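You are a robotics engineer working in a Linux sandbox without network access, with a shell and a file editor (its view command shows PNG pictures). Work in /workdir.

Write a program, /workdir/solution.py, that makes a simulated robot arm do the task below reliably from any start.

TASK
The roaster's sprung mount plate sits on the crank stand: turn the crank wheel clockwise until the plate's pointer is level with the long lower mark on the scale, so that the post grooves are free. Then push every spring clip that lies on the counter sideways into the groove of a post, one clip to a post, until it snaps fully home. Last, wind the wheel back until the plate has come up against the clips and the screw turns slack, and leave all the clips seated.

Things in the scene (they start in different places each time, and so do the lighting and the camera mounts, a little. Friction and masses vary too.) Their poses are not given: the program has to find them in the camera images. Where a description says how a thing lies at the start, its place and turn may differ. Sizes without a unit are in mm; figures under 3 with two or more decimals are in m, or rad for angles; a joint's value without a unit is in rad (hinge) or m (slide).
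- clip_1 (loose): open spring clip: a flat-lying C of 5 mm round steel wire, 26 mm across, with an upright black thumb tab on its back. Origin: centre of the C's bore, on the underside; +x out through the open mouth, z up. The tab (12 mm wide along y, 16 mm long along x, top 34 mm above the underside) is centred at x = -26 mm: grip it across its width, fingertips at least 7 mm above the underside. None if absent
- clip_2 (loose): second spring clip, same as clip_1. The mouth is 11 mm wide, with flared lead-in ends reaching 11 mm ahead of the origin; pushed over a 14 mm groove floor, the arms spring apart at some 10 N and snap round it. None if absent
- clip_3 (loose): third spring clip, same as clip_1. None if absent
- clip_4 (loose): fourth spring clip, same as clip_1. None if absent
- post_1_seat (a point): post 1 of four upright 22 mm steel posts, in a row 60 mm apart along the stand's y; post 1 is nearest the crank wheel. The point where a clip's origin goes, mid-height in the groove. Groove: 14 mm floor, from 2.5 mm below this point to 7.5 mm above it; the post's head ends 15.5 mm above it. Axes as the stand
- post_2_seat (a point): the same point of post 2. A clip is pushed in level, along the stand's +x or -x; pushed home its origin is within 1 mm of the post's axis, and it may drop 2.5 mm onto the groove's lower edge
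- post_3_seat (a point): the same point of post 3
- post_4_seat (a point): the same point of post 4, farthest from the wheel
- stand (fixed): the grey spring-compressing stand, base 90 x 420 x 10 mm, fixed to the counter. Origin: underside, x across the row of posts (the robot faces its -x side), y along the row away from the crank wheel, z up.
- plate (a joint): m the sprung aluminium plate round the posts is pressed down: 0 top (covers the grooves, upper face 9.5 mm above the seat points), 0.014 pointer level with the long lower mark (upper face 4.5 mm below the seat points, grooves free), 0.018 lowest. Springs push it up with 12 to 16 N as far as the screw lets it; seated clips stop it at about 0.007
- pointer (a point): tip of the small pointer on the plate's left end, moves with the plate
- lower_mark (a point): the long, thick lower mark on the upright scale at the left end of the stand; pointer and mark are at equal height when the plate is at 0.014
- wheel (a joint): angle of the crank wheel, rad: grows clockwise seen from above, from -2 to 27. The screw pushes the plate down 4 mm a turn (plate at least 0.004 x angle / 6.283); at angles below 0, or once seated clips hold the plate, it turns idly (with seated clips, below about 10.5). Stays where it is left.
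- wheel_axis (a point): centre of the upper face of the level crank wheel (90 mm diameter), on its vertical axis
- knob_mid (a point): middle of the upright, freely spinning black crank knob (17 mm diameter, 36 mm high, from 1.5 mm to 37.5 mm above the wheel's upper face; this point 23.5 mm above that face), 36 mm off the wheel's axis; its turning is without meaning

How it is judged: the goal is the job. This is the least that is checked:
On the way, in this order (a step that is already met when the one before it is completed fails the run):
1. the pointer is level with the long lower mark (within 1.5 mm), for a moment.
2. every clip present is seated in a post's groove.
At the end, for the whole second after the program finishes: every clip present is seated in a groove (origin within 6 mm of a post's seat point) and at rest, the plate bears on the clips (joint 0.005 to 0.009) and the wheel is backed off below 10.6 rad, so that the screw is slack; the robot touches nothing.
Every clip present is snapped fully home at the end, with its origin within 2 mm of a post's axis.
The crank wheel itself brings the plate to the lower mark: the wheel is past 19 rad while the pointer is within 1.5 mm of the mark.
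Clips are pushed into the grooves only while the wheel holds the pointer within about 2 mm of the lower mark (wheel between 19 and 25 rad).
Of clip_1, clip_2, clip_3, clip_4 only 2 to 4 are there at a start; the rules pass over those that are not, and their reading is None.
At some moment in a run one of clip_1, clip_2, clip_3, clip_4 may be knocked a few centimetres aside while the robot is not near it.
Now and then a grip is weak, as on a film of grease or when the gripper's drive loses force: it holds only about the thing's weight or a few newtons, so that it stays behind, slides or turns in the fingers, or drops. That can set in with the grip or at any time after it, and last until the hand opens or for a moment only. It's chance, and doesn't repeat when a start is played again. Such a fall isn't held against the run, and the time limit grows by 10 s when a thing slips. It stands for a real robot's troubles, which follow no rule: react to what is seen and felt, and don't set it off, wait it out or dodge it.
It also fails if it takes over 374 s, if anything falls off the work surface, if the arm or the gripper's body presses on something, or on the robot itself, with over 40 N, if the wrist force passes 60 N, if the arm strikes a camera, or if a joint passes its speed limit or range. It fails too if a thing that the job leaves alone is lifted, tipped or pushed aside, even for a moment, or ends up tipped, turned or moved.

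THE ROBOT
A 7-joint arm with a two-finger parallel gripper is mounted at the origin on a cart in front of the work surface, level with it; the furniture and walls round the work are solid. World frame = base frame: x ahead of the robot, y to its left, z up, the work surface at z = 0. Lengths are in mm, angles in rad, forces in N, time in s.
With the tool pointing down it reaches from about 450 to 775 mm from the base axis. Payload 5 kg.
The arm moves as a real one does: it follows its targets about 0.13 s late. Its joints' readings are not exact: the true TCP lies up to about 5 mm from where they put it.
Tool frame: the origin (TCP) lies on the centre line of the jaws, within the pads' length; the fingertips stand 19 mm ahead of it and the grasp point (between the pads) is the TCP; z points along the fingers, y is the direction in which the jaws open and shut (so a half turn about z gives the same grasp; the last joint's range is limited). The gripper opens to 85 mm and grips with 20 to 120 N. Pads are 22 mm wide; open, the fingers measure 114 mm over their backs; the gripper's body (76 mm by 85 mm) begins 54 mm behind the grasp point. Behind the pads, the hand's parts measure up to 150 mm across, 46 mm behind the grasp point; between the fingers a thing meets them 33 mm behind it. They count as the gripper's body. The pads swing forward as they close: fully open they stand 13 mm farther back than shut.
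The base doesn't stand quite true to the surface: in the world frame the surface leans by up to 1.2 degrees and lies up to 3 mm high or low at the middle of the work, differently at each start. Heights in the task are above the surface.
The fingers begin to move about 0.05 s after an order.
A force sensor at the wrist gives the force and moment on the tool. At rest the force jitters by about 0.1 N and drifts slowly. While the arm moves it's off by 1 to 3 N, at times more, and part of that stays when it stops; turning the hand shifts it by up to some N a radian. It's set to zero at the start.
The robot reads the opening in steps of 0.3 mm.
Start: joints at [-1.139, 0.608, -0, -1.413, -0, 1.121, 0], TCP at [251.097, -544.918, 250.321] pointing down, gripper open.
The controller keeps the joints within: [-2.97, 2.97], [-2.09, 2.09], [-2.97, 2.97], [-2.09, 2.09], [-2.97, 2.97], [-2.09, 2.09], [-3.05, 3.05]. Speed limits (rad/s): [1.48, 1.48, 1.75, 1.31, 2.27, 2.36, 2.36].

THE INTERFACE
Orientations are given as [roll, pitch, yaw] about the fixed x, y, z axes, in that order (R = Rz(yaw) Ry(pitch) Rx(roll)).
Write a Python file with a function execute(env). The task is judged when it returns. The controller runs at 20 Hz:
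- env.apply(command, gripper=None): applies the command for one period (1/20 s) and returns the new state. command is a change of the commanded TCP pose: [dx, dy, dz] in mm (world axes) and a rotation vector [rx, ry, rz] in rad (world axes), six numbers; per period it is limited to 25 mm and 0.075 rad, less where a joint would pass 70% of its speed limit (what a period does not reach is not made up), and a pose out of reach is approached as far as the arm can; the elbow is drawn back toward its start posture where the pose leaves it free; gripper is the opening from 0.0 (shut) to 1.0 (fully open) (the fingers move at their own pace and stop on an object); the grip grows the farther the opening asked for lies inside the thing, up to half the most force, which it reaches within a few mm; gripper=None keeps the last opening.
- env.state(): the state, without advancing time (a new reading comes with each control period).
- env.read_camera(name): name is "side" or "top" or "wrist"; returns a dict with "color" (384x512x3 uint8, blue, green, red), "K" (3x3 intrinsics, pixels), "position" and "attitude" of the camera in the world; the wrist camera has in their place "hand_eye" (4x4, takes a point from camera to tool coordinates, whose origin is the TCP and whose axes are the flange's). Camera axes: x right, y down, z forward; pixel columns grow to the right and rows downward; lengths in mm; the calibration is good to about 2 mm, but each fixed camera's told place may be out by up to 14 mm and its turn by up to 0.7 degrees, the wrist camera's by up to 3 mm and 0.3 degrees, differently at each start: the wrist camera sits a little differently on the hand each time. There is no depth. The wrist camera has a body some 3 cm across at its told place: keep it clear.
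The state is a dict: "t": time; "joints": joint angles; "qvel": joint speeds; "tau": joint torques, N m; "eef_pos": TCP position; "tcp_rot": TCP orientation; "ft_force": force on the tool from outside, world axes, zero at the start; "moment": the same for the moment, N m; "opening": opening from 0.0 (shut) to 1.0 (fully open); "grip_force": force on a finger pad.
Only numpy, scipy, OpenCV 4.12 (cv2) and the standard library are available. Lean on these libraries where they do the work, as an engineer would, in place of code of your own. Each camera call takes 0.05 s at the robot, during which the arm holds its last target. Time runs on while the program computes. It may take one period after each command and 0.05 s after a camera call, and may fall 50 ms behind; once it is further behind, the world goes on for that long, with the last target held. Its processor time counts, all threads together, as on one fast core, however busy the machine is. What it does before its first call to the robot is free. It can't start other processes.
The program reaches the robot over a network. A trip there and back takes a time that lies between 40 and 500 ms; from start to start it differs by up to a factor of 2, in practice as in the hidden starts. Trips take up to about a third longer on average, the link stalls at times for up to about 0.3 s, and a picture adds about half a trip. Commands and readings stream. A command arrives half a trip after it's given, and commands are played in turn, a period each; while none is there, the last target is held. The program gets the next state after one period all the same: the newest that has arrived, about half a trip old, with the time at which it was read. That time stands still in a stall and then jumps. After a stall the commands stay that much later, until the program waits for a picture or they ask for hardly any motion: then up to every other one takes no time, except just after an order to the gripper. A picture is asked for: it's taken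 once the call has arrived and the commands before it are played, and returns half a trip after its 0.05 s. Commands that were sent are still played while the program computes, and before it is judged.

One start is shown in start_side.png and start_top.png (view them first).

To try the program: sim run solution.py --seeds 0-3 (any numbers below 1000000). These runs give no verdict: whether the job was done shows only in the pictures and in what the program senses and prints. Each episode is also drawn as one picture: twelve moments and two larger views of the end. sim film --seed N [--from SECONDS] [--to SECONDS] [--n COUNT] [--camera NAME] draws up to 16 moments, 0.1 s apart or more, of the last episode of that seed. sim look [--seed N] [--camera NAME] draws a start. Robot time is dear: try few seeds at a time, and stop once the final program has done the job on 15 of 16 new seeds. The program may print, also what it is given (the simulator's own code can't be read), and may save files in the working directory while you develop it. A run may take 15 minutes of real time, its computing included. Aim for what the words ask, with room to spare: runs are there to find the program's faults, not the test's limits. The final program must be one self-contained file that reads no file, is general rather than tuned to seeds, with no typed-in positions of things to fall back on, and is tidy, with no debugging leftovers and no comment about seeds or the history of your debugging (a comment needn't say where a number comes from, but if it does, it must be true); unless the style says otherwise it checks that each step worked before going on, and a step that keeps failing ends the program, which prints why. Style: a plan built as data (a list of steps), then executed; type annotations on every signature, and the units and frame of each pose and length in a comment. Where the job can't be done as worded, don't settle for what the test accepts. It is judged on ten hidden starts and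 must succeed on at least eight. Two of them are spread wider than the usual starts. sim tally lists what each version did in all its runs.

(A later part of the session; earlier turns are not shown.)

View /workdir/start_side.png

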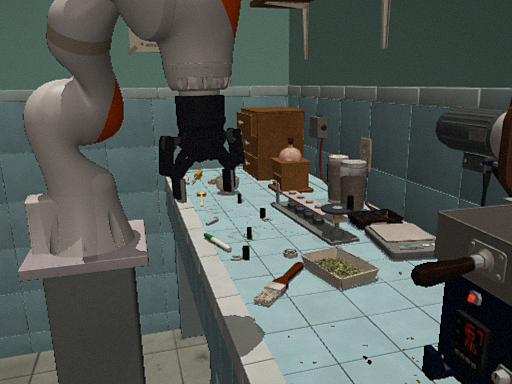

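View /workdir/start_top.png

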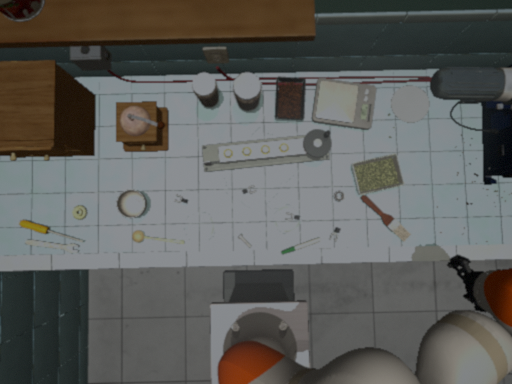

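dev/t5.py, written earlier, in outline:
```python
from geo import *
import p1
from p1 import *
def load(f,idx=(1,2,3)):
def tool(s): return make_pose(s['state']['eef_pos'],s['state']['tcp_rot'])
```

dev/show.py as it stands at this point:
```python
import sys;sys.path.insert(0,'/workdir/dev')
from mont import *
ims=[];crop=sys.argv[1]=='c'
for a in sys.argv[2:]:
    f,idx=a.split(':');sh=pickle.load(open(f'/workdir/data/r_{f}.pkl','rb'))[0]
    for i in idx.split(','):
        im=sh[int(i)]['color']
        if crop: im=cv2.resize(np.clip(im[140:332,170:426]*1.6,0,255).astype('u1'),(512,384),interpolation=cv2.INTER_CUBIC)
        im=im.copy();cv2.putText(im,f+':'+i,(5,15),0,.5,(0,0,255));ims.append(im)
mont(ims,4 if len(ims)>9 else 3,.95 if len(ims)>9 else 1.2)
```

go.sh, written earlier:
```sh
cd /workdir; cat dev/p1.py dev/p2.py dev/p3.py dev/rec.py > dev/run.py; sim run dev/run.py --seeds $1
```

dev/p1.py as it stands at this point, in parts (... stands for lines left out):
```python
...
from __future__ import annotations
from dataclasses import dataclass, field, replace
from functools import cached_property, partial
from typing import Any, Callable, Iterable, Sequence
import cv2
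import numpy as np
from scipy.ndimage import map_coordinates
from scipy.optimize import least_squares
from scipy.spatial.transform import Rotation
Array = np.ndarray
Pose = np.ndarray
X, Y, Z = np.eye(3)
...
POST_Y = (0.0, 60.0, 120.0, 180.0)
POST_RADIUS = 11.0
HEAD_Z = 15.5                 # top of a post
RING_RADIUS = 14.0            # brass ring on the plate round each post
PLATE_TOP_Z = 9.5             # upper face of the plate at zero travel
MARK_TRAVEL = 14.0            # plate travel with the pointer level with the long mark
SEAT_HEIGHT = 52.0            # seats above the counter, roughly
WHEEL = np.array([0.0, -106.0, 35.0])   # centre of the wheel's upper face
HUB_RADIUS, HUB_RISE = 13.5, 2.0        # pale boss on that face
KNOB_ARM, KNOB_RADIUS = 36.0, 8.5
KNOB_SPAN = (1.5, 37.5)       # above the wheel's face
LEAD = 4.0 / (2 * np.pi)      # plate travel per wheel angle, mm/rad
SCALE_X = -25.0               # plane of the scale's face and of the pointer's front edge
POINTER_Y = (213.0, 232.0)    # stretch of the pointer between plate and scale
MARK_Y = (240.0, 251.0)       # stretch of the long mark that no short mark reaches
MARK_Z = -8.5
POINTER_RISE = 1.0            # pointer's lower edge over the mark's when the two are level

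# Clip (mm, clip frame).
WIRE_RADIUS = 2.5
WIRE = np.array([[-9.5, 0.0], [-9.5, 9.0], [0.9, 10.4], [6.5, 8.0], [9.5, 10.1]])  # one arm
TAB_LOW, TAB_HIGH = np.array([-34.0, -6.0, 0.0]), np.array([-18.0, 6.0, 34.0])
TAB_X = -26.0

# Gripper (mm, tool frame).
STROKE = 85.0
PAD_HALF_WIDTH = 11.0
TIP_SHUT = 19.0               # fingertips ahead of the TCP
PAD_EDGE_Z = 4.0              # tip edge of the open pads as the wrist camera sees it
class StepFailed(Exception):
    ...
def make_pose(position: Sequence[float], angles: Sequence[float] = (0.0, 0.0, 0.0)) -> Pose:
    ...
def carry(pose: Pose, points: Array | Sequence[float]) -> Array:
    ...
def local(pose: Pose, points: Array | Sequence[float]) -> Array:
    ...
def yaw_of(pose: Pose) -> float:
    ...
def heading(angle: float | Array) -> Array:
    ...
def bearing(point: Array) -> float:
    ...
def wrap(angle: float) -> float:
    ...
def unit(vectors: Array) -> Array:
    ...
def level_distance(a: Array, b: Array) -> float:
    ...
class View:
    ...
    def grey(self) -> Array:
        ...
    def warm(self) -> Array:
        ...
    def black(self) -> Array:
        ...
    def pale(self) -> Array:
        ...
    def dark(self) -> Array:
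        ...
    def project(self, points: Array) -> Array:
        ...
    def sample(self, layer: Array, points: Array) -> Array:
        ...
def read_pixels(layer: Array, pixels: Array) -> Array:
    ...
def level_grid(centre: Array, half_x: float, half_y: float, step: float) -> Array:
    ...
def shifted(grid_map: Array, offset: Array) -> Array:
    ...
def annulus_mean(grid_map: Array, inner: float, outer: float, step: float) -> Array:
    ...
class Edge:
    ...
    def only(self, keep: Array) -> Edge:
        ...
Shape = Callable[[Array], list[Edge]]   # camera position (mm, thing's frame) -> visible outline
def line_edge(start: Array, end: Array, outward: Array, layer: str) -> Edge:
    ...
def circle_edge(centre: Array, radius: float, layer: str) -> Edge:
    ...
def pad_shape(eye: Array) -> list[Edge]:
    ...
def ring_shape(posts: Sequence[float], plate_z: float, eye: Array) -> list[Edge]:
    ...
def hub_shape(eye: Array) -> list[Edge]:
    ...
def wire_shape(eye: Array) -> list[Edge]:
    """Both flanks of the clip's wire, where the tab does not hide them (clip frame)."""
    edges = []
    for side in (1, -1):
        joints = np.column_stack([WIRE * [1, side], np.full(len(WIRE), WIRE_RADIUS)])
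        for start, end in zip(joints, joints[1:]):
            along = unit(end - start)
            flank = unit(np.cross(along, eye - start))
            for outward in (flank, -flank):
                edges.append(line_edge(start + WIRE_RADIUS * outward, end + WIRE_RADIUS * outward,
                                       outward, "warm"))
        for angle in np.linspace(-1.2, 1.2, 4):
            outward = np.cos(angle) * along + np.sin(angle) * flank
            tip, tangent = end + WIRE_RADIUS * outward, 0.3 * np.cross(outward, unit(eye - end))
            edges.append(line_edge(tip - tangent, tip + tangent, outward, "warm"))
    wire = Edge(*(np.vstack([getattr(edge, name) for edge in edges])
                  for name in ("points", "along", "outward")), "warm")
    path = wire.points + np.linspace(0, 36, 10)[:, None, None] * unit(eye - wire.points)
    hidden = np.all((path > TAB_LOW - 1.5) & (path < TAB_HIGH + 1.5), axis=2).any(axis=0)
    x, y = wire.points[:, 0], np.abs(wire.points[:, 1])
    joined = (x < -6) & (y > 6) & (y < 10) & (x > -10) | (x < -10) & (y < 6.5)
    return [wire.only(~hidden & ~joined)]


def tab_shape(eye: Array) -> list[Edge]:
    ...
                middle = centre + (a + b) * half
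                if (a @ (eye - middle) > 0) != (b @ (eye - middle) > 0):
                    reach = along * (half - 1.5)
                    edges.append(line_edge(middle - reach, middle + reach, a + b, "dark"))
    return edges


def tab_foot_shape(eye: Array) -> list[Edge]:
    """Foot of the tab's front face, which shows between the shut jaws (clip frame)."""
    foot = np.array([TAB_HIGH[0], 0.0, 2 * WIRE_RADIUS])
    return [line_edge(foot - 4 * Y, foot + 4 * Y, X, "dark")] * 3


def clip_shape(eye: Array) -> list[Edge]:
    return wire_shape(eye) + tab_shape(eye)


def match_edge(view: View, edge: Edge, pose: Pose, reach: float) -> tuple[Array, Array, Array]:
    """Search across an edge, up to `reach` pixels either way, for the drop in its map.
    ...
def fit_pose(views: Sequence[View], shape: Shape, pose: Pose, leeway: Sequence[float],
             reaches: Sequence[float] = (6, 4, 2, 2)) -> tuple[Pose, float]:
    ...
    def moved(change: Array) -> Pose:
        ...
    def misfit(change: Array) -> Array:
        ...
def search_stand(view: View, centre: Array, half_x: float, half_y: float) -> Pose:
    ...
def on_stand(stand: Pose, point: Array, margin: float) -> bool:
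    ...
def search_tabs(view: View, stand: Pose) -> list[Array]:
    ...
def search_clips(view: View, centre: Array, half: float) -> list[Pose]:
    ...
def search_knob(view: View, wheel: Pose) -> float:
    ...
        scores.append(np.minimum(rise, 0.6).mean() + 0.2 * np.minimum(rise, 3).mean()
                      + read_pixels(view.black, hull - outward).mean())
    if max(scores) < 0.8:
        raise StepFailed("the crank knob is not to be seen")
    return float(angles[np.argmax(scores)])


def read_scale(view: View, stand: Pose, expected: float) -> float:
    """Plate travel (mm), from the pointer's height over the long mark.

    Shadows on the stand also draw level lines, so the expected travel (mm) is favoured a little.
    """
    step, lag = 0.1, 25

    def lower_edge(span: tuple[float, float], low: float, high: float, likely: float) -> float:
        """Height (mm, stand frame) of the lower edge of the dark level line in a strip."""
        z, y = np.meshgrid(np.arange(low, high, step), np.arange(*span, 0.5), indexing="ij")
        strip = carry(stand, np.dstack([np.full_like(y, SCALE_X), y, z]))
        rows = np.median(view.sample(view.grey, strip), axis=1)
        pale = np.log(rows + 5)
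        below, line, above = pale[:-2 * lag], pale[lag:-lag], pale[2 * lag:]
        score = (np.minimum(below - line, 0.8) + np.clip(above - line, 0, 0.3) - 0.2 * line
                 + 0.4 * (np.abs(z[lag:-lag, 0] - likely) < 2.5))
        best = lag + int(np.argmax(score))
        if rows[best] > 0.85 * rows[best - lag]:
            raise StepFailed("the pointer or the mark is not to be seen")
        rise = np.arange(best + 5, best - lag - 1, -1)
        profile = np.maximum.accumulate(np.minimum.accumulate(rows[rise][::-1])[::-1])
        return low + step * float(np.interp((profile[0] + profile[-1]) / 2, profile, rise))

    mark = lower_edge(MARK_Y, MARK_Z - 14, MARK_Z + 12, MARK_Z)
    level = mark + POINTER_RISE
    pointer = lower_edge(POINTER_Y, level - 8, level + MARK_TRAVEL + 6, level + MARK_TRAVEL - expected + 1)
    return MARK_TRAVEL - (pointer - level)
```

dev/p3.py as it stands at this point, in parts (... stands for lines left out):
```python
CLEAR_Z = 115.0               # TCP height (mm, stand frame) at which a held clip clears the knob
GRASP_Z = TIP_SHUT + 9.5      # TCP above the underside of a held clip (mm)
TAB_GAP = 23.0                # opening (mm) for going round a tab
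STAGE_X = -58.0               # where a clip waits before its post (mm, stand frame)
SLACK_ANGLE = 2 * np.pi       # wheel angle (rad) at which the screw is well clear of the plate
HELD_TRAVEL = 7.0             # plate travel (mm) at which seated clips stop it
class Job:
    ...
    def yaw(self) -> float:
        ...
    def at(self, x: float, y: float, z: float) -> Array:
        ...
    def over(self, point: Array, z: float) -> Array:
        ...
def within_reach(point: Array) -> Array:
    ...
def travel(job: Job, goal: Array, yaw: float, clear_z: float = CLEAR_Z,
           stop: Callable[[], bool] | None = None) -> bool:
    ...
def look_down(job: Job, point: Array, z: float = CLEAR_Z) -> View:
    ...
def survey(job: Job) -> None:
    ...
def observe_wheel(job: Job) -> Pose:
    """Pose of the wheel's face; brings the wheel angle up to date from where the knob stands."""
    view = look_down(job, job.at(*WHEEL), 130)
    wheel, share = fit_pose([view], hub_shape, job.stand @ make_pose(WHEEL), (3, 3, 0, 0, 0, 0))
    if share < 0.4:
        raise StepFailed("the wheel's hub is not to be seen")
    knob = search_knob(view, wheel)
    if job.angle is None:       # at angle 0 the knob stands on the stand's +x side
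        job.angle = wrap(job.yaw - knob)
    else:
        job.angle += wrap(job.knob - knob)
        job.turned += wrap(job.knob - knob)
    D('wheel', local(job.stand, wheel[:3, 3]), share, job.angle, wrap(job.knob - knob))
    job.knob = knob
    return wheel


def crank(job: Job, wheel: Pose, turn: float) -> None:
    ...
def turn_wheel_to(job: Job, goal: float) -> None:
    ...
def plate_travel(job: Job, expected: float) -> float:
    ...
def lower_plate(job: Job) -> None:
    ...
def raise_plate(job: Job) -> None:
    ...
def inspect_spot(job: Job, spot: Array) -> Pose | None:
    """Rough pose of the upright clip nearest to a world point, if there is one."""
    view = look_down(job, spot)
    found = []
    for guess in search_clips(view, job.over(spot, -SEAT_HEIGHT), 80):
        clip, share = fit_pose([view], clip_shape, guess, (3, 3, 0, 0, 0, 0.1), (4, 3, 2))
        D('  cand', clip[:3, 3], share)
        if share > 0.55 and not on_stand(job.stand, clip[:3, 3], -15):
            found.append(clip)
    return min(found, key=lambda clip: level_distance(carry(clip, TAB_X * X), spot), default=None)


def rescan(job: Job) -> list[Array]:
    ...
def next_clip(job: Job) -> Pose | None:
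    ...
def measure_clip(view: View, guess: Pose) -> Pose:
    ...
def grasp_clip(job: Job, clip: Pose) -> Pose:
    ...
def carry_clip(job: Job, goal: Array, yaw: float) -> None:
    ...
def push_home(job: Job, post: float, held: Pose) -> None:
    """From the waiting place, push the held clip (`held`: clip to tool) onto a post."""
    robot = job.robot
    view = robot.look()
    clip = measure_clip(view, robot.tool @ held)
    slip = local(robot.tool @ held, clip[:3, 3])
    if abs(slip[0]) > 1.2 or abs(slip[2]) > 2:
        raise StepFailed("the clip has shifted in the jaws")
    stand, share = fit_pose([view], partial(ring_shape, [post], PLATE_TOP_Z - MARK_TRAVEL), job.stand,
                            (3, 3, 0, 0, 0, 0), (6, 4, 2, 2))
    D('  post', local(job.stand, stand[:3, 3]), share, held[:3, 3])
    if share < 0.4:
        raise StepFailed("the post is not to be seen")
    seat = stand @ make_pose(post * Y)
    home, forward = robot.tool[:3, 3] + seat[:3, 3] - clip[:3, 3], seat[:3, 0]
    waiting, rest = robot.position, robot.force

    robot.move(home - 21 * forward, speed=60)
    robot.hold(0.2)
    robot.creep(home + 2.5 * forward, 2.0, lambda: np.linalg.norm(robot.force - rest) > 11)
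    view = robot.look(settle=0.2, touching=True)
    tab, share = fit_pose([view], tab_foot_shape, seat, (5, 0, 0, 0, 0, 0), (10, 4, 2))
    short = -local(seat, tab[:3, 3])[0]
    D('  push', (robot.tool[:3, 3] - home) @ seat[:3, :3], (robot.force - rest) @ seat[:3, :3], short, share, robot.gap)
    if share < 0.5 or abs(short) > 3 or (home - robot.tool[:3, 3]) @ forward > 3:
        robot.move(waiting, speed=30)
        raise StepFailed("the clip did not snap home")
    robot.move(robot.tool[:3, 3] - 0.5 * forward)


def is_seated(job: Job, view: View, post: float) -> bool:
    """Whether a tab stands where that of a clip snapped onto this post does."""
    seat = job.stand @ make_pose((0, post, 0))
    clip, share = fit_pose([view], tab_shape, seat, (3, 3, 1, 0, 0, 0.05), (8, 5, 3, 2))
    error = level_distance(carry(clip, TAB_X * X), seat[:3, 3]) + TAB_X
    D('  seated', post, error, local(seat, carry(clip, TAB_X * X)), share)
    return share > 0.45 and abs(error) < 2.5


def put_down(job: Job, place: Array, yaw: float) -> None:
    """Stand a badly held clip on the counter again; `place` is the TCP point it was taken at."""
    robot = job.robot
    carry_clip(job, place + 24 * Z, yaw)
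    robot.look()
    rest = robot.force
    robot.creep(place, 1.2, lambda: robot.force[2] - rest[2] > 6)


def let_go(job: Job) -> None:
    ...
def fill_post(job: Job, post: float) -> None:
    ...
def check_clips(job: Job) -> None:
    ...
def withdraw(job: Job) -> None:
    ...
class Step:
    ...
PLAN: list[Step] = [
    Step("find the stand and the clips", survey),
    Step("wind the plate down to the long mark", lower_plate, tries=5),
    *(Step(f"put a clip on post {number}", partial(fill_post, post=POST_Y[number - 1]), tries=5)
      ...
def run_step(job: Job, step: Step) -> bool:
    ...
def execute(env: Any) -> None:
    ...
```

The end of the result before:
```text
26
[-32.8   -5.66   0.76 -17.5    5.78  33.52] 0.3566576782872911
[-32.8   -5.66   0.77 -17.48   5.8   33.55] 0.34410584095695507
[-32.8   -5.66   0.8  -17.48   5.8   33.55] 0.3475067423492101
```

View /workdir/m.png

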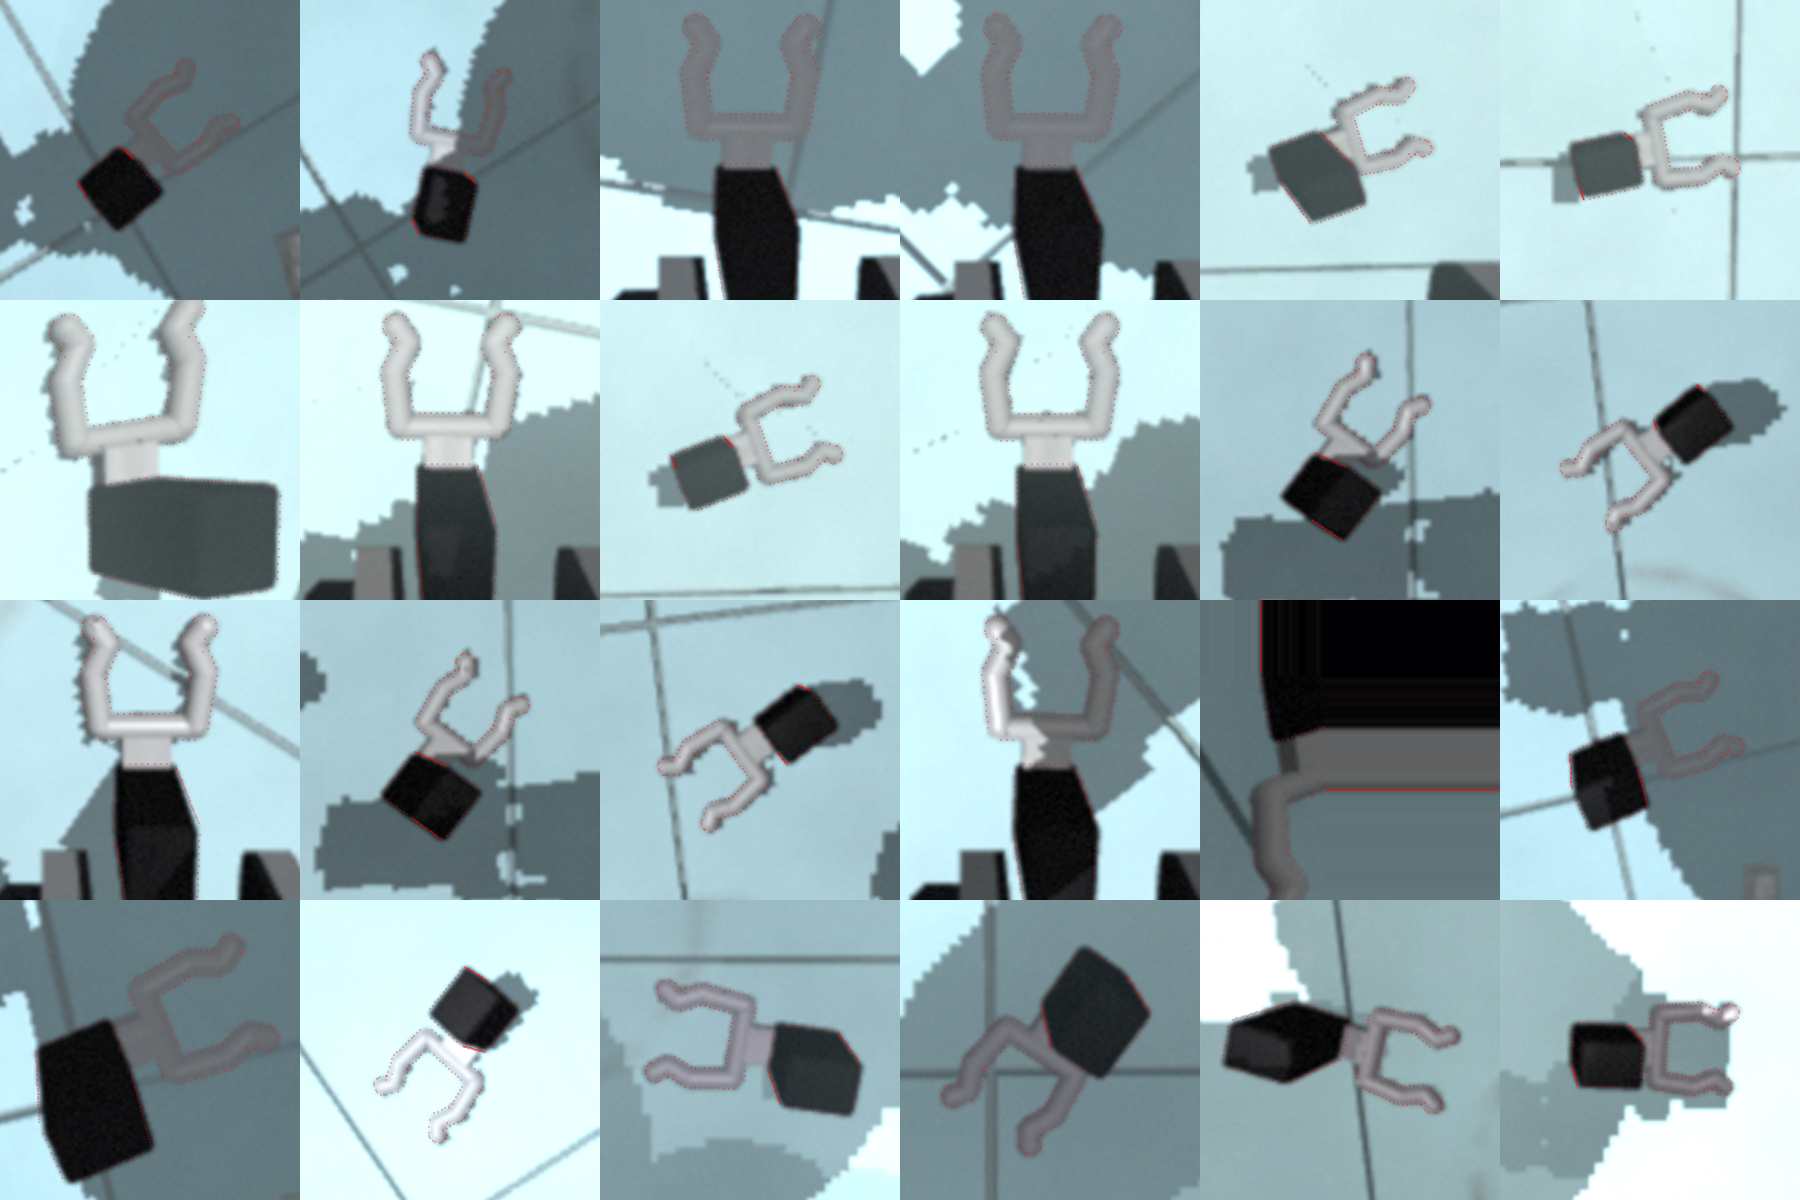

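```bash
cd /workdir; python3 - <<'E'
s=open('dev/p1.py').read()
s=s.replace("[[-9.5, 0.0], [-9.5, 9.0], [0.9, 10.4], [6.5, 8.0], [9.5, 10.1]]","[[-10.3, 0.0], [-10.3, 9.0], [0.1, 10.4], [5.7, 8.0], [8.7, 10.1]]")
s=s.replace("TAB_LOW, TAB_HIGH = np.array([-34.0, -6.0, 0.0]), np.array([-18.0, 6.0, 34.0])","TAB_LOW = np.array([-33.65, -5.75, 0.7])   # corners of the tab's silhouette, less its bevel\nTAB_HIGH = np.array([-18.35, 5.75, 33.6])")
s=s.replace("(x < -6) & (y > 6) & (y < 10) & (x > -10) | (x < -10) & (y < 6.5)","(x < -6.8) & (y > 6) & (y < 10) & (x > -10.8) | (x < -10.8) & (y < 6.5)")
a=s.index('def tab_foot_shape');b=s.index('def clip_shape');s=s[:a]+s[b:]
s=s.replace('''def read_scale(''','''def tab_shortfall(view: View, seat: Pose) -> float:
    """How far (mm) the foot of a held clip's tab is short of its place at a post's seat."""
    short = np.arange(-4.0, 20.0, 0.25)
    foot = carry(seat, np.array([TAB_HIGH[0], 0, 2 * WIRE_RADIUS]) - short[:, None] * X)
    grey = view.sample(view.grey, foot)
    return float(short[np.argmax(grey < (np.median(grey[:8]) + grey.min()) / 2 * 0.8)])


def read_scale(''')
open('dev/p1.py','w').write(s)
s=open('dev/p3.py').read()
a=s.index("    if share < 0.4:\n        raise StepFailed(\"the post is not");b=s.index('def is_seated')
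s=s[:a]+'''    if share < 0.62:
        raise StepFailed("the post is not to be seen, or is not free")
    seat = stand @ make_pose(post * Y)
    home, forward = robot.tool[:3, 3] + seat[:3, 3] - clip[:3, 3], seat[:3, 0]
    waiting, rest = robot.position, robot.force

    def resisted(limit: float) -> bool:
        return bool(np.linalg.norm(robot.force - rest) > limit)

    robot.move(home - 21 * forward, speed=60)
    robot.hold(0.25)
    if robot.creep(home - 1.5 * forward, 3.0, partial(resisted, 16)):
        robot.creep(home + 3 * forward, 2.0, partial(resisted, 8))
    short = tab_shortfall(robot.look(settle=0.2, touching=True), seat)
    D('  push', (robot.tool[:3, 3] - home) @ seat[:3, :3], (robot.force - rest) @ seat[:3, :3], short, robot.gap)
    if abs(short) > 3 or (home - robot.tool[:3, 3]) @ forward > 3:
        robot.move(waiting, speed=30)
        raise StepFailed("the clip did not snap home")
    robot.move(robot.tool[:3, 3] - 0.5 * forward)


'''+s[b:]
s=s.replace("seat, (3, 3, 1, 0, 0, 0.05), (8, 5, 3, 2))","seat, (3, 3, 0, 0, 0, 0.05), (8, 5, 3, 2))").replace("abs(error) < 2.5","abs(error) < 3").replace("place + 24 * Z","place + 15 * Z")
s=s.replace("        D('  cand', clip[:3, 3], share)\n","        if share > 0.4: D('  cand', clip[:3, 3], share)\n")
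open('dev/p3.py','w').write(s)
E
cat > dev/t9.py <<'E'
from t5 import *
for f,a,b,c in (('r_74369',12,13,14),('r_83624',12,13,14),('r_68245',12,13,None),('r_68245',18,19,20)):
    sh,V,_=load(f)
    s=search_stand(V[1],np.array([600,0]),250,400)
    s,q=fit_pose([V[2],V[3]],partial(ring_shape,POST_Y,9.5),s,(5,5,8,.02,0,.03),(8,5,3,2))
    s2,q=fit_pose([V[a]],partial(ring_shape,[180],-4.5),s,(3,3,0,0,0,0),(6,4,2,2));seat=s2@make_pose(180*Y)
    print(f,tab_shortfall(V[b],seat))
    if c:
        p,q=fit_pose([V[c]],tab_shape,s@make_pose(180*Y),(3,3,0,0,0,.05),(8,5,3,2));print(local(s,carry(p,-26*X)),q)
E
python3 dev/t9.py && bash dev/go.sh 4-7
```

```text
r_74369 -1.75
[-25.98 181.73  -0.  ] 0.826530612244898
r_83624 -1.5
[-26.12 181.55   0.  ] 0.9795918367346939
r_68245 9.0
r_68245 -2.25
[-26.7  182.19   0.  ] 0.9183673469387755
seed 4: ran (158.08 s, 1.69 s of it while the program computed)
  peaks (forces smoothed over 0.04 s; joint_speed as a share of its limit): {'wrist_N': 17.96, 'joint_speed': 0.66}
  printed:
    [9.4 #3] pads [1.29 1.32 3.21] 0.94
    [9.5 #3] stand [626.01  51.48  54.69] 0.32 0.94
    [9.5 #3] spots [[ 436.51  261.48   20.  ]
     [ 448.51   95.48   20.  ]
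     [ 540.51 -154.52   20.  ]]
    [11.5 #4] wheel [  -0.39 -105.77   35.  ] 0.95 0.32 0.0
    [28.7 #6] crank 21.67 15.37 18.69 [ 0.28 -0.46 -0.04  0.56 -0.17  0.01]
    [30.4 #7] wheel [  -0.52 -105.78   35.  ] 0.89 21.98 -0.01
    [36.3 #8] scale 13.79
    [40.8 #9]   cand [429.92 236.81   3.17] 0.98
    [44.9 #10]   clip [-2.72  0.62 -0.58] 0.96
    [47.3 #11]   grip 10.94 59.88 [-0.73 -0.63  9.12] [0.08 0.06 0.17] [434.51 265.16  31.08]
    [47.3 #11]   clip [ 0.2  -0.19  0.81] 0.96
    [51.3 #12]   clip [-0.09  0.09  0.02] 0.96
    [51.3 #12]   post [-0.04  0.7   0.  ] 0.9 [26.28  0.26 27.85]
    [59.3 #13]   push [ 1.39 -0.04 -0.48] [-15.51   0.18   2.03] -1.5 10.94
    [61.1 #14]   seated 180.0 -0.21 [-25.74   1.57   0.  ] 0.91
    [64.6 #15]   cand [430.68  73.24   3.  ] 0.97
    [69.2 #16]   clip [-3.6  -0.54 -0.47] 0.96
    [71.6 #17]   grip 10.94 59.81 [-0.96 -0.96 10.98] [ 0.07 -0.06  0.15] [449.63  95.99  31.03]
    [71.6 #17]   clip [ 0.23 -0.19  0.98] 0.96
    [76.2 #18]   clip [-0.08  0.1   0.16] 0.96
    [76.2 #18]   post [-0.01  0.45 -0.  ] 0.93 [26.23  0.29 27.67]
    [84.1 #19]   push [ 1.32 -0.01 -0.45] [-16.16   0.46   2.8 ] -1.5 10.94
    [85.8 #20]   seated 120.0 -0.12 [-25.85   1.07   0.  ] 0.91
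    [90.0 #21]   cand [ 522.63 -144.76    2.72] 0.98
    [94.4 #22]   clip [-2.93 -1.73  1.19] 0.96
    [96.8 #23]   grip 10.94 59.57 [0.18 1.75 6.8 ] [0.07 0.01 0.16] [ 547.54 -159.53   32.4 ]
    [96.8 #23]   clip [ 0.23 -0.25  0.48] 0.96
    [102.1 #24]   clip [-0.1  -0.02 -0.03] 0.96
    [102.1 #24]   post [-0.54  0.68  0.  ] 0.97 [26.29  0.2  28.18]
    [109.7 #25]   push [ 1.68  0.01 -0.39] [-14.66  -0.52   2.97] -1.75 10.94
    [111.6 #26]   seated 60.0 0.02 [-26.01   0.89   0.  ] 0.92
    [117.2 #27] rescan []
    [122.2 #28]   seated 180.0 1.7 [-27.7    0.72  -0.  ] 0.84
    [122.3 #28]   seated 120.0 1.06 [-27.01   1.58  -0.  ] 0.49
    [124.4 #29]   seated 60.0 1.72 [-27.71   0.64  -0.  ] 0.8
    [126.7 #30] wheel [  -0.41 -105.75   35.  ] 0.91 21.98 0.0
    [140.6 #32] crank -15.7 15.37 9.09 [ 0.43 -0.28  0.06 -0.11 -0.2  -0.24]
    [142.5 #33] wheel [  -0.52 -105.76   35.  ] 0.91 6.29 0.01
    [148.4 #34] scale 6.85
    [152.9 #35]   seated 180.0 -0.22 [-25.74   1.55   0.  ] 0.98
    [152.9 #35]   seated 120.0 -0.59 [-25.41   0.32  -0.  ] 1.0
    [155.1 #36]   seated 60.0 -0.33 [-25.67   0.17  -0.  ] 0.97
    Done: 3 clips seated, the plate against them, the screw slack.
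    /workdir/data/r_76997.pkl
seed 5: ran (123.43 s, 1.4 s of it while the program computed)
  peaks (forces smoothed over 0.04 s; joint_speed as a share of its limit): {'wrist_N': 18.05, 'joint_speed': 0.55}
  printed:
    [8.3 #3] pads [2.58 2.   1.95] 0.92
    [8.4 #3] stand [568.55 -62.27  50.9 ] 0.08 0.86
    [8.4 #3] spots [[ 465.05  -18.27   20.  ]
     [ 471.05 -164.27   20.  ]]
    [9.9 #4] wheel [   0.4 -105.9   35. ] 1.0 -1.35 -1.43
    [27.7 #6] crank 23.34 15.37 15.83 [ 0.37 -0.52  0.58 -0.34  0.26  0.68]
    [29.4 #7] wheel [   0.26 -105.92   35.  ] 1.0 21.95 -0.04
    [35.0 #8] scale 14.02
    [39.7 #9]   cand [457.5  -44.59  -0.35] 0.98
    [43.6 #10]   clip [-3.07 -0.32 -2.72] 0.94
    [45.7 #11]   grip 10.94 59.57 [-1.3  -0.73 12.62] [ 0.13 -0.05  0.2 ] [466.28 -16.88  25.43]
    [45.7 #11]   clip [ 0.37 -0.35  1.15] 0.95
    [49.5 #12]   clip [ 0.01  0.09 -0.1 ] 0.96
    [49.5 #12]   post [-0.43  0.7  -0.  ] 0.93 [26.37  0.49 27.55]
    [56.6 #13]   push [ 1.19 -0.05 -0.41] [-14.96   0.24   2.83] -1.25 10.94
    [58.1 #14]   seated 180.0 0.59 [-26.51   2.12  -0.  ] 0.85
    [62.4 #15]   cand [ 469.71 -209.28   -2.44] 0.97
    [67.1 #16]   clip [-2.98 -1.42 -3.12] 0.96
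    [69.4 #17]   grip 10.94 60.05 [-1.47 -1.22  9.42] [ 0.08 -0.12  0.19] [ 494.89 -194.84   22.94]
    [69.4 #17]   clip [ 0.31 -0.35  1.25] 0.96
    [75.2 #18]   clip [-0.11  0.09 -0.07] 0.96
    [75.2 #18]   post [-0.12  0.36 -0.  ] 0.9 [26.33  0.5  27.44]
    [81.6 #19]   push [ 1.15 -0.07 -0.46] [-15.15   0.14   1.72] -1.25 10.94
    [83.1 #20]   seated 120.0 0.24 [-26.19   1.57   0.  ] 0.85
    [88.2 #21] rescan []
    [92.7 #22]   seated 180.0 2.42 [-28.4    0.99  -0.  ] 0.9
    [92.7 #22]   seated 120.0 1.53 [-27.47   1.73   0.  ] 0.47
    [95.2 #23] wheel [   0.38 -105.92   35.  ] 1.0 21.95 0.0
    [108.6 #25] crank -15.67 15.37 18.85 [ 0.35 -0.27  0.54  0.42  0.18  0.43]
    [110.5 #26] wheel [   0.25 -105.92   35.  ] 1.0 6.33 0.05
    [116.2 #27] scale 6.99
    [120.6 #28]   seated 180.0 0.24 [-26.19   1.6    0.  ] 1.0
    [120.6 #28]   seated 120.0 -0.03 [-25.97   0.32  -0.  ] 1.0
    Done: 2 clips seated, the plate against them, the screw slack.
    /workdir/data/r_46444.pkl
seed 6: ran (121.02 s, 1.35 s of it while the program computed)
  peaks (forces smoothed over 0.04 s; joint_speed as a share of its limit): {'wrist_N': 19.07, 'joint_speed': 0.59}
  printed:
    [8.7 #3] pads [ 0.53  2.23 -1.2 ] 0.98
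    [8.7 #3] stand [610.26 -45.86  53.21] 0.27 0.95
    [8.7 #3] spots [[ 448.76   24.14   20.  ]
     [ 530.76 -255.86   20.  ]]
    [10.3 #4] wheel [  -0.28 -105.94   35.  ] 1.0 1.45 1.19
    [26.7 #6] crank 20.54 15.37 18.68 [ 0.41 -0.09  0.5   0.44 -0.29  0.22]
    [28.6 #7] wheel [  -0.36 -105.89   35.  ] 1.0 21.96 -0.03
    [34.2 #8] scale 13.79
    [38.4 #9]   cand [470.41  39.25   2.98] 0.98
    [40.5 #10]   clip [-0.16 -0.53  0.07] 0.96
    [42.9 #11]   grip 10.94 60.06 [-4.41 -1.37 15.41] [ 0.04 -0.03  0.2 ] [448.91  24.34  31.55]
    [42.9 #11]   clip [ 0.21 -0.23  0.5 ] 0.96
    [45.1 #12]   clip [ 0.14 -0.02  0.52] 0.96
    [45.1 #12]   post [-0.32  1.12 -0.  ] 0.96 [26.2   0.18 28.2 ]
    [53.2 #13]   push [ 1.61 -0.04 -0.39] [-14.4   -0.34   2.47] -2.0 10.94
    [54.8 #14]   seated 180.0 -0.33 [-25.65   1.08   0.  ] 0.85
    [59.2 #15]   cand [ 532.04 -245.54    0.73] 0.95
    [63.6 #16]   clip [-2.61  0.32  1.02] 0.96
    [65.8 #17]   grip 10.64 59.86 [-1.15  0.01  7.39] [ 0.1  -0.01  0.19] [ 544.24 -219.67   30.26]
    [65.8 #17]   clip [ 0.23 -0.23  0.54] 0.95
    [71.2 #18]   clip [-0.12  0.15  0.04] 0.96
    [71.2 #18]   post [ 0.03  0.36 -0.  ] 0.93 [26.26  0.33 28.14]
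    [78.4 #19]   push [ 1.28  0.02 -0.42] [-15.8   -0.32   3.41] -1.75 10.64
    [79.9 #20]   seated 120.0 -0.17 [-25.79   1.47   0.  ] 0.87
    [85.3 #21] rescan []
    [89.8 #22]   seated 180.0 1.82 [-27.82   0.06   0.  ] 0.91
    [89.8 #22]   seated 120.0 0.44 [-26.38   1.81  -0.  ] 0.49
    [92.3 #23] wheel [  -0.17 -105.8    35.  ] 1.0 21.96 0.0
    [106.2 #25] crank -15.68 15.37 7.85 [ 0.39 -0.35  0.15 -0.13 -0.31 -0.04]
    [108.0 #26] wheel [  -0.45 -105.78   35.  ] 1.0 6.31 0.02
    [113.5 #27] scale 6.91
    [117.9 #28]   seated 180.0 -0.16 [-25.82   0.95   0.  ] 0.99
    [117.9 #28]   seated 120.0 -0.54 [-25.46   0.48   0.  ] 1.0
    Done: 2 clips seated, the plate against them, the screw slack.
    /workdir/data/r_78786.pkl
seed 7: ran (159.06 s, 1.91 s of it while the program computed)
  peaks (forces smoothed over 0.04 s; joint_speed as a share of its limit): {'wrist_N': 17.82, 'joint_speed': 0.7}
  printed:
    [8.3 #3] pads [0.7  0.45 0.07] 0.95
    [8.4 #3] stand [645.11 -93.86  54.59] -0.28 0.94
    [8.4 #3] spots [[ 479.61  214.14   20.  ]
     [ 489.61 -125.86   20.  ]
     [ 529.61   24.14   20.  ]]
    [10.1 #4] wheel [  -0.42 -105.8    35.  ] 1.0 -0.6 -0.31
    [27.6 #6] crank 22.59 15.37 18.02 [ 0.35 -0.03  0.26 -0.45  0.59  0.66]
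    [29.3 #7] wheel [  -0.45 -105.73   35.  ] 1.0 21.95 -0.04
    [34.9 #8] scale 13.92
    [39.6 #9]   cand [454.   208.09   6.67] 0.97
    [45.3 #10]   clip [-4.01  0.44 -2.15] 0.96
    [47.6 #11]   grip 11.82 3.17 [-0.51 -0.44 -0.04] [-0.01  0.04 -0.  ] [482.95 216.01  33.02]
    [47.6 #11]   clip [ 0.41 -0.3   0.78] 0.96
    put a clip on post 4, try 1 of 5: the clip slipped out of the jaws
    [54.8 #12]   cand [454.29 208.52   6.72] 0.95
    [60.4 #13]   clip [-4.03  0.5  -2.21] 0.96
    [62.7 #14]   grip 10.94 60.13 [-1.98 -0.53  7.3 ] [0.02 0.08 0.14] [483.16 216.79  33.02]
    [62.7 #14]   clip [ 0.4  -0.24  0.79] 0.96
    [68.1 #15]   clip [-0.07 -0.03  0.1 ] 0.95
    [68.1 #15]   post [-0.54  1.02  0.  ] 0.96 [26.44  0.17 27.85]
    [73.9 #16]   push [ 1.94 -0.08 -0.37] [-11.78  -0.41   1.55] -2.0 10.94
    [75.4 #17]   seated 180.0 -0.08 [-25.86   1.81  -0.  ] 0.9
    [79.1 #18]   cand [526.88  22.07   3.91] 0.98
    [81.8 #19]   clip [-0.41 -1.38 -2.62] 0.96
    [84.0 #20]   grip 10.94 59.66 [-2.49 -0.32  9.44] [0.05 0.01 0.15] [504.07   8.72  29.8 ]
    [84.0 #20]   clip [ 0.4  -0.13  1.01] 0.96
    [86.5 #21]   clip [ 0.12 -0.05  0.23] 0.96
    [86.5 #21]   post [-0.24  0.88 -0.  ] 0.96 [26.35  0.11 27.64]
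    [93.0 #22]   push [ 2.47 -0.09 -0.17] [-5.7  -1.23  1.7 ] -2.25 10.64
    [94.4 #23]   seated 120.0 -0.27 [-25.69   1.49  -0.  ] 0.88
    [98.4 #24]   cand [ 484.08 -152.66    1.37] 0.95
    [101.8 #25]   clip [-2.49  0.88 -2.6 ] 0.96
    [104.0 #26]   grip 10.94 59.74 [-1.99 -0.18  9.69] [ 0.08 -0.03  0.18] [ 490.6  -124.91   27.27]
    [104.0 #26]   clip [ 0.52 -0.04  0.98] 0.96
    [107.2 #27]   clip [-0.13  0.05 -0.4 ] 0.96
    [107.2 #27]   post [0.12 0.55 0.  ] 0.93 [26.5   0.13 27.7 ]
    [113.8 #28]   push [ 1.52 -0.04 -0.45] [-16.89   0.58   3.49] -1.75 10.94
    [115.3 #29]   seated 60.0 -0.29 [-25.69   1.13   0.  ] 0.9
    [120.4 #30] rescan []
    [124.9 #31]   seated 180.0 2.14 [-28.11   1.2   -0.  ] 0.88
    [124.9 #31]   seated 120.0 1.08 [-27.     2.13  -0.  ] 0.48
    [126.9 #32]   seated 60.0 1.9 [-27.89   0.88  -0.  ] 0.73
    [129.0 #33] wheel [  -0.42 -105.79   35.  ] 1.0 21.95 0.0
    [142.5 #35] crank -15.67 15.08 16.51 [ 0.31 -0.02  0.19  0.58  0.51  0.35]
    [144.2 #36] wheel [  -0.51 -105.82   35.  ] 1.0 6.31 0.03
    [149.9 #37] scale 7.34
    [154.3 #38]   seated 180.0 0.07 [-26.02   1.52   0.  ] 0.99
    [154.3 #38]   seated 120.0 -0.25 [-25.74   0.55   0.  ] 1.0
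    [156.2 #39]   seated 60.0 -0.23 [-25.77   0.29   0.  ] 1.0
    Done: 3 clips seated, the plate against them, the screw slack.
    /workdir/data/r_25943.pkl
seed 4 drawn, picture: /workdir/pics/film_15_4.png
seed 5 drawn, picture: /workdir/pics/film_15_5.png
seed 6 drawn, picture: /workdir/pics/film_15_6.png
seed 7 drawn, picture: /workdir/pics/film_15_7.png
4 run
```

```bash
cd /workdir; python3 dev/show.py f 76997:27,28,29,34,35,36 46444:22,27,28
```

View /workdir/m.png

View /workdir/pics/film_15_7.png

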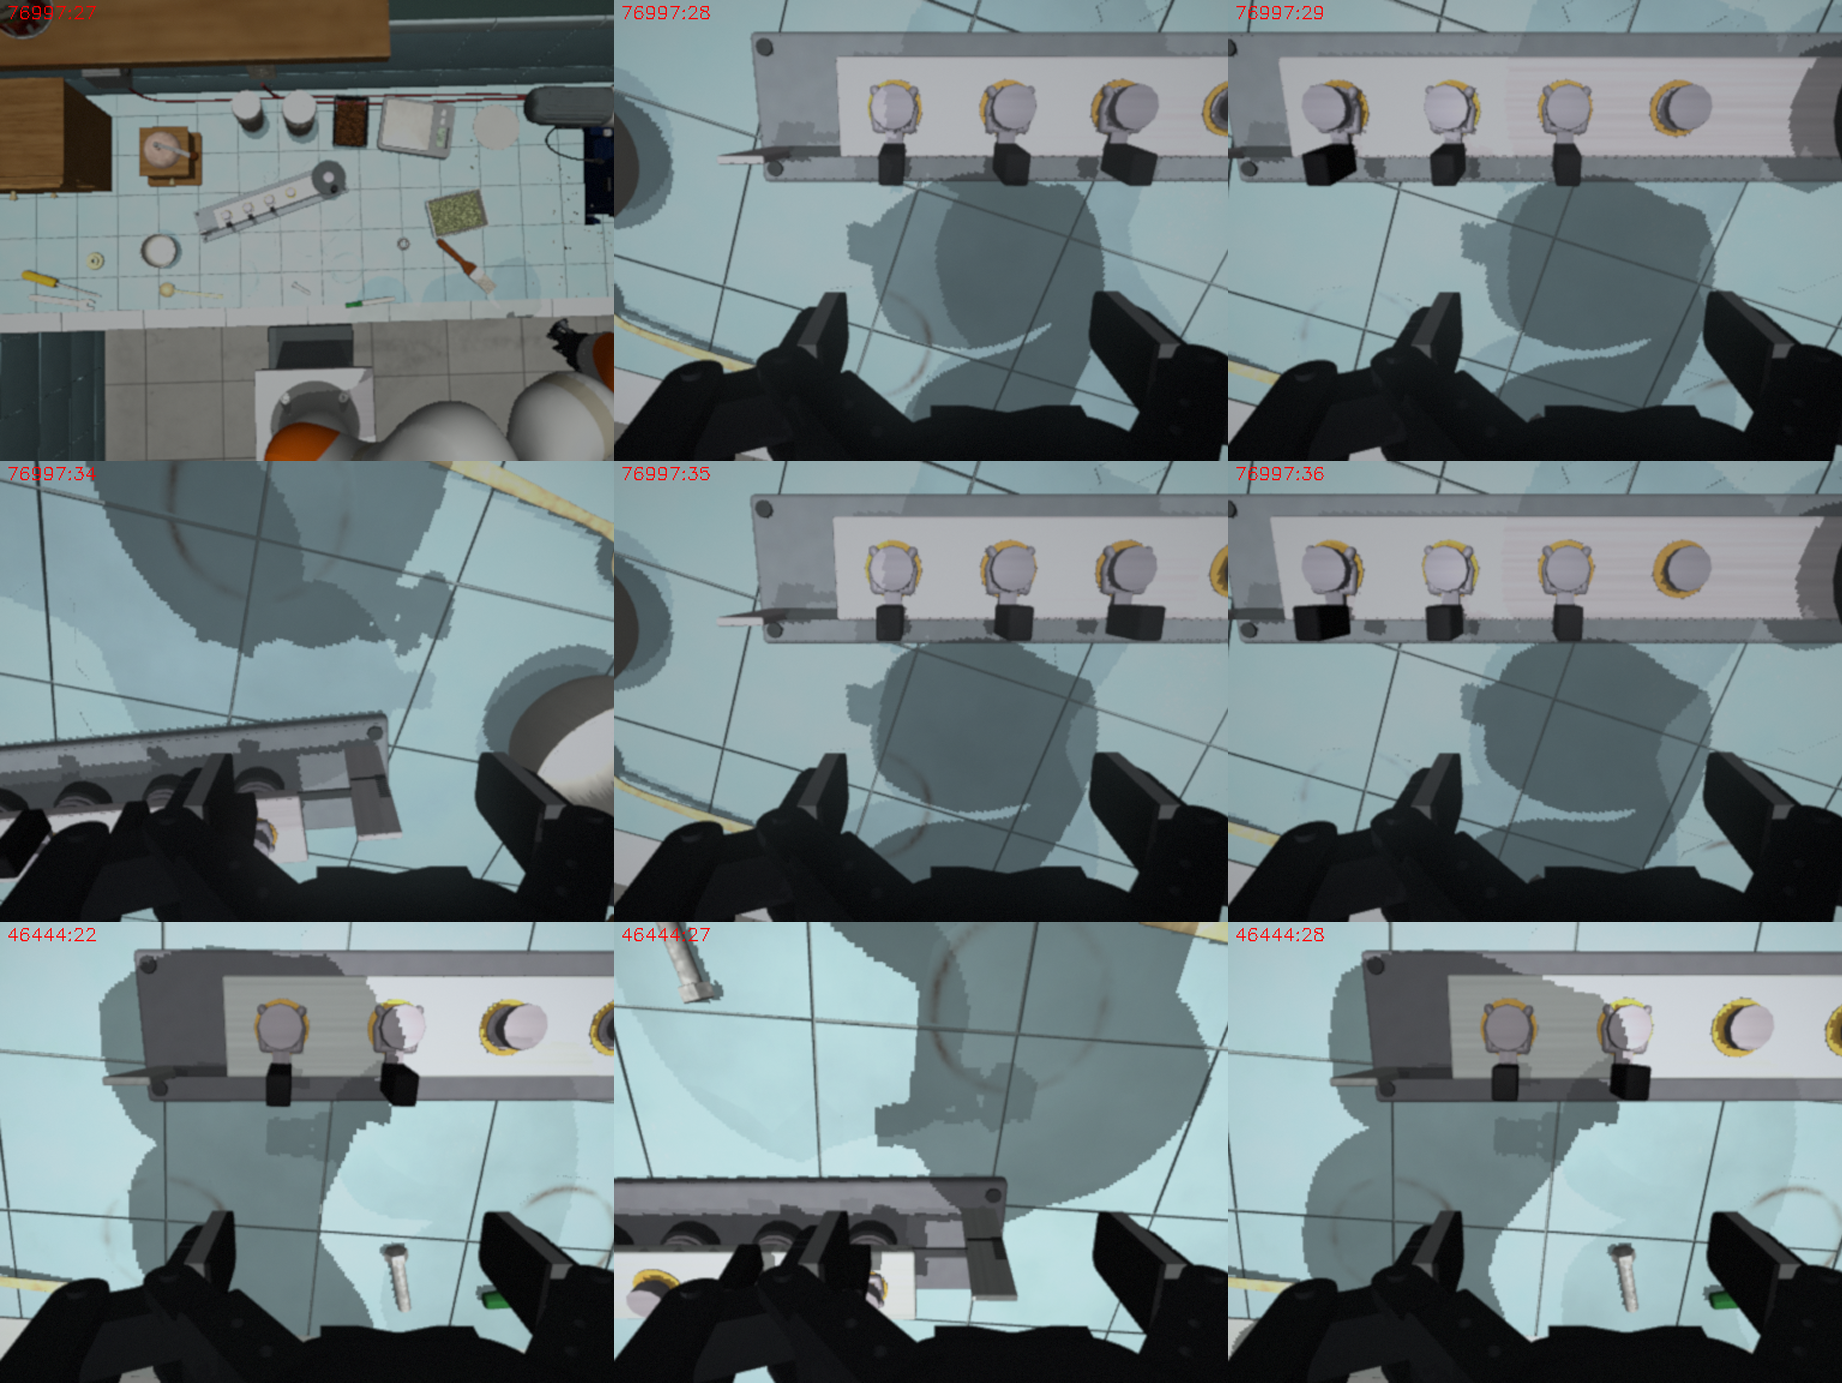

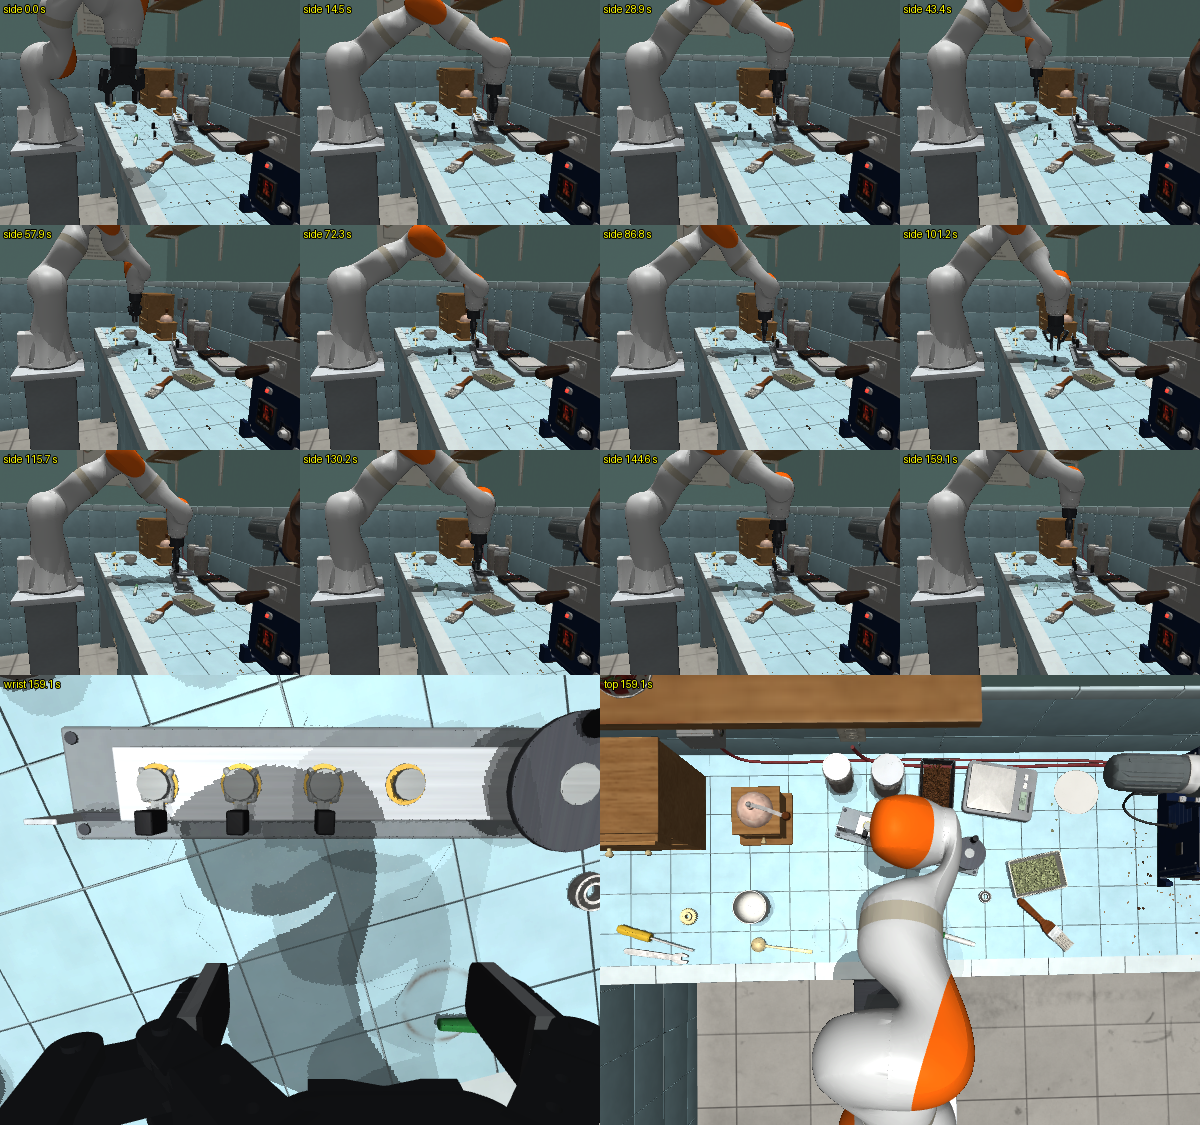

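```bash
cd /workdir; cat > dev/x3.py <<'E'

def execute(env):
    r=Robot(env); job=Job(r,home=r.position); survey(job); turn_wheel_to(job,22)
    rng=np.random.default_rng(int(job.stand[0,3]))
    for post,x in zip(POST_Y[::-1],(-14,-24,-40,-58)):
        c=next_clip(job)
        try:
            held=grasp_clip(job,c); carry_clip(job,job.at(STAGE_X-held[0,3],post,held[2,3]),job.yaw)
            r.move(job.at(x-held[0,3],post,held[2,3]),speed=40); r.hold(.3); r.set_gap(12.6); r.hold(1.2); r.look(); r.set_gap(0); r.hold(.5); D('gap',x,r.gap)
            if r.gap>6: r.set_gap(23); r.hold(.8)
            r.move(r.position+60*Z); look_down(job,job.at(-70,post,0)); D('seen')
        except StepFailed as e: D(e); let_go(job)
        job.empty_spots=[]
        if not job.spots: break
E
cat dev/p1.py dev/p2.py dev/p3.py dev/x3.py dev/rec.py > dev/run.py; sim run dev/run.py --seeds 8-9 | grep -E "seed|gap|seen|pkl|peaks"
```

```text
seed 8: ran (105.62 s, 1.97 s of it while the program computed)
  peaks (forces smoothed over 0.04 s; joint_speed as a share of its limit): {'wrist_N': 13.54, 'joint_speed': 0.65}
    [46.5 #11] gap -14 10.05
    [49.6 #12] seen
    [67.5 #16] gap -24 5.62
    [69.6 #17] seen
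    [86.0 #21] gap -40 0.3
    [88.0 #22] seen
    [102.0 #26] gap -58 1.77
    [104.1 #27] seen
    /workdir/data/r_73792.pkl
seed 9: ran (89.27 s, 1.67 s of it while the program computed)
  peaks (forces smoothed over 0.04 s; joint_speed as a share of its limit): {'wrist_N': 14.85, 'joint_speed': 0.66}
    [43.4 #11] gap -14 10.05
    [46.2 #12] seen
    [57.9 #16] gap -24 0.0
    [59.9 #17] seen
    [70.8 #21] gap -40 0.89
    [72.8 #22] seen
    [85.9 #26] gap -58 0.0
    [87.8 #27] seen
    /workdir/data/r_94361.pkl
seed 8 drawn, picture: /workdir/pics/film_17_8.png
seed 9 drawn, picture: /workdir/pics/film_17_9.png
```

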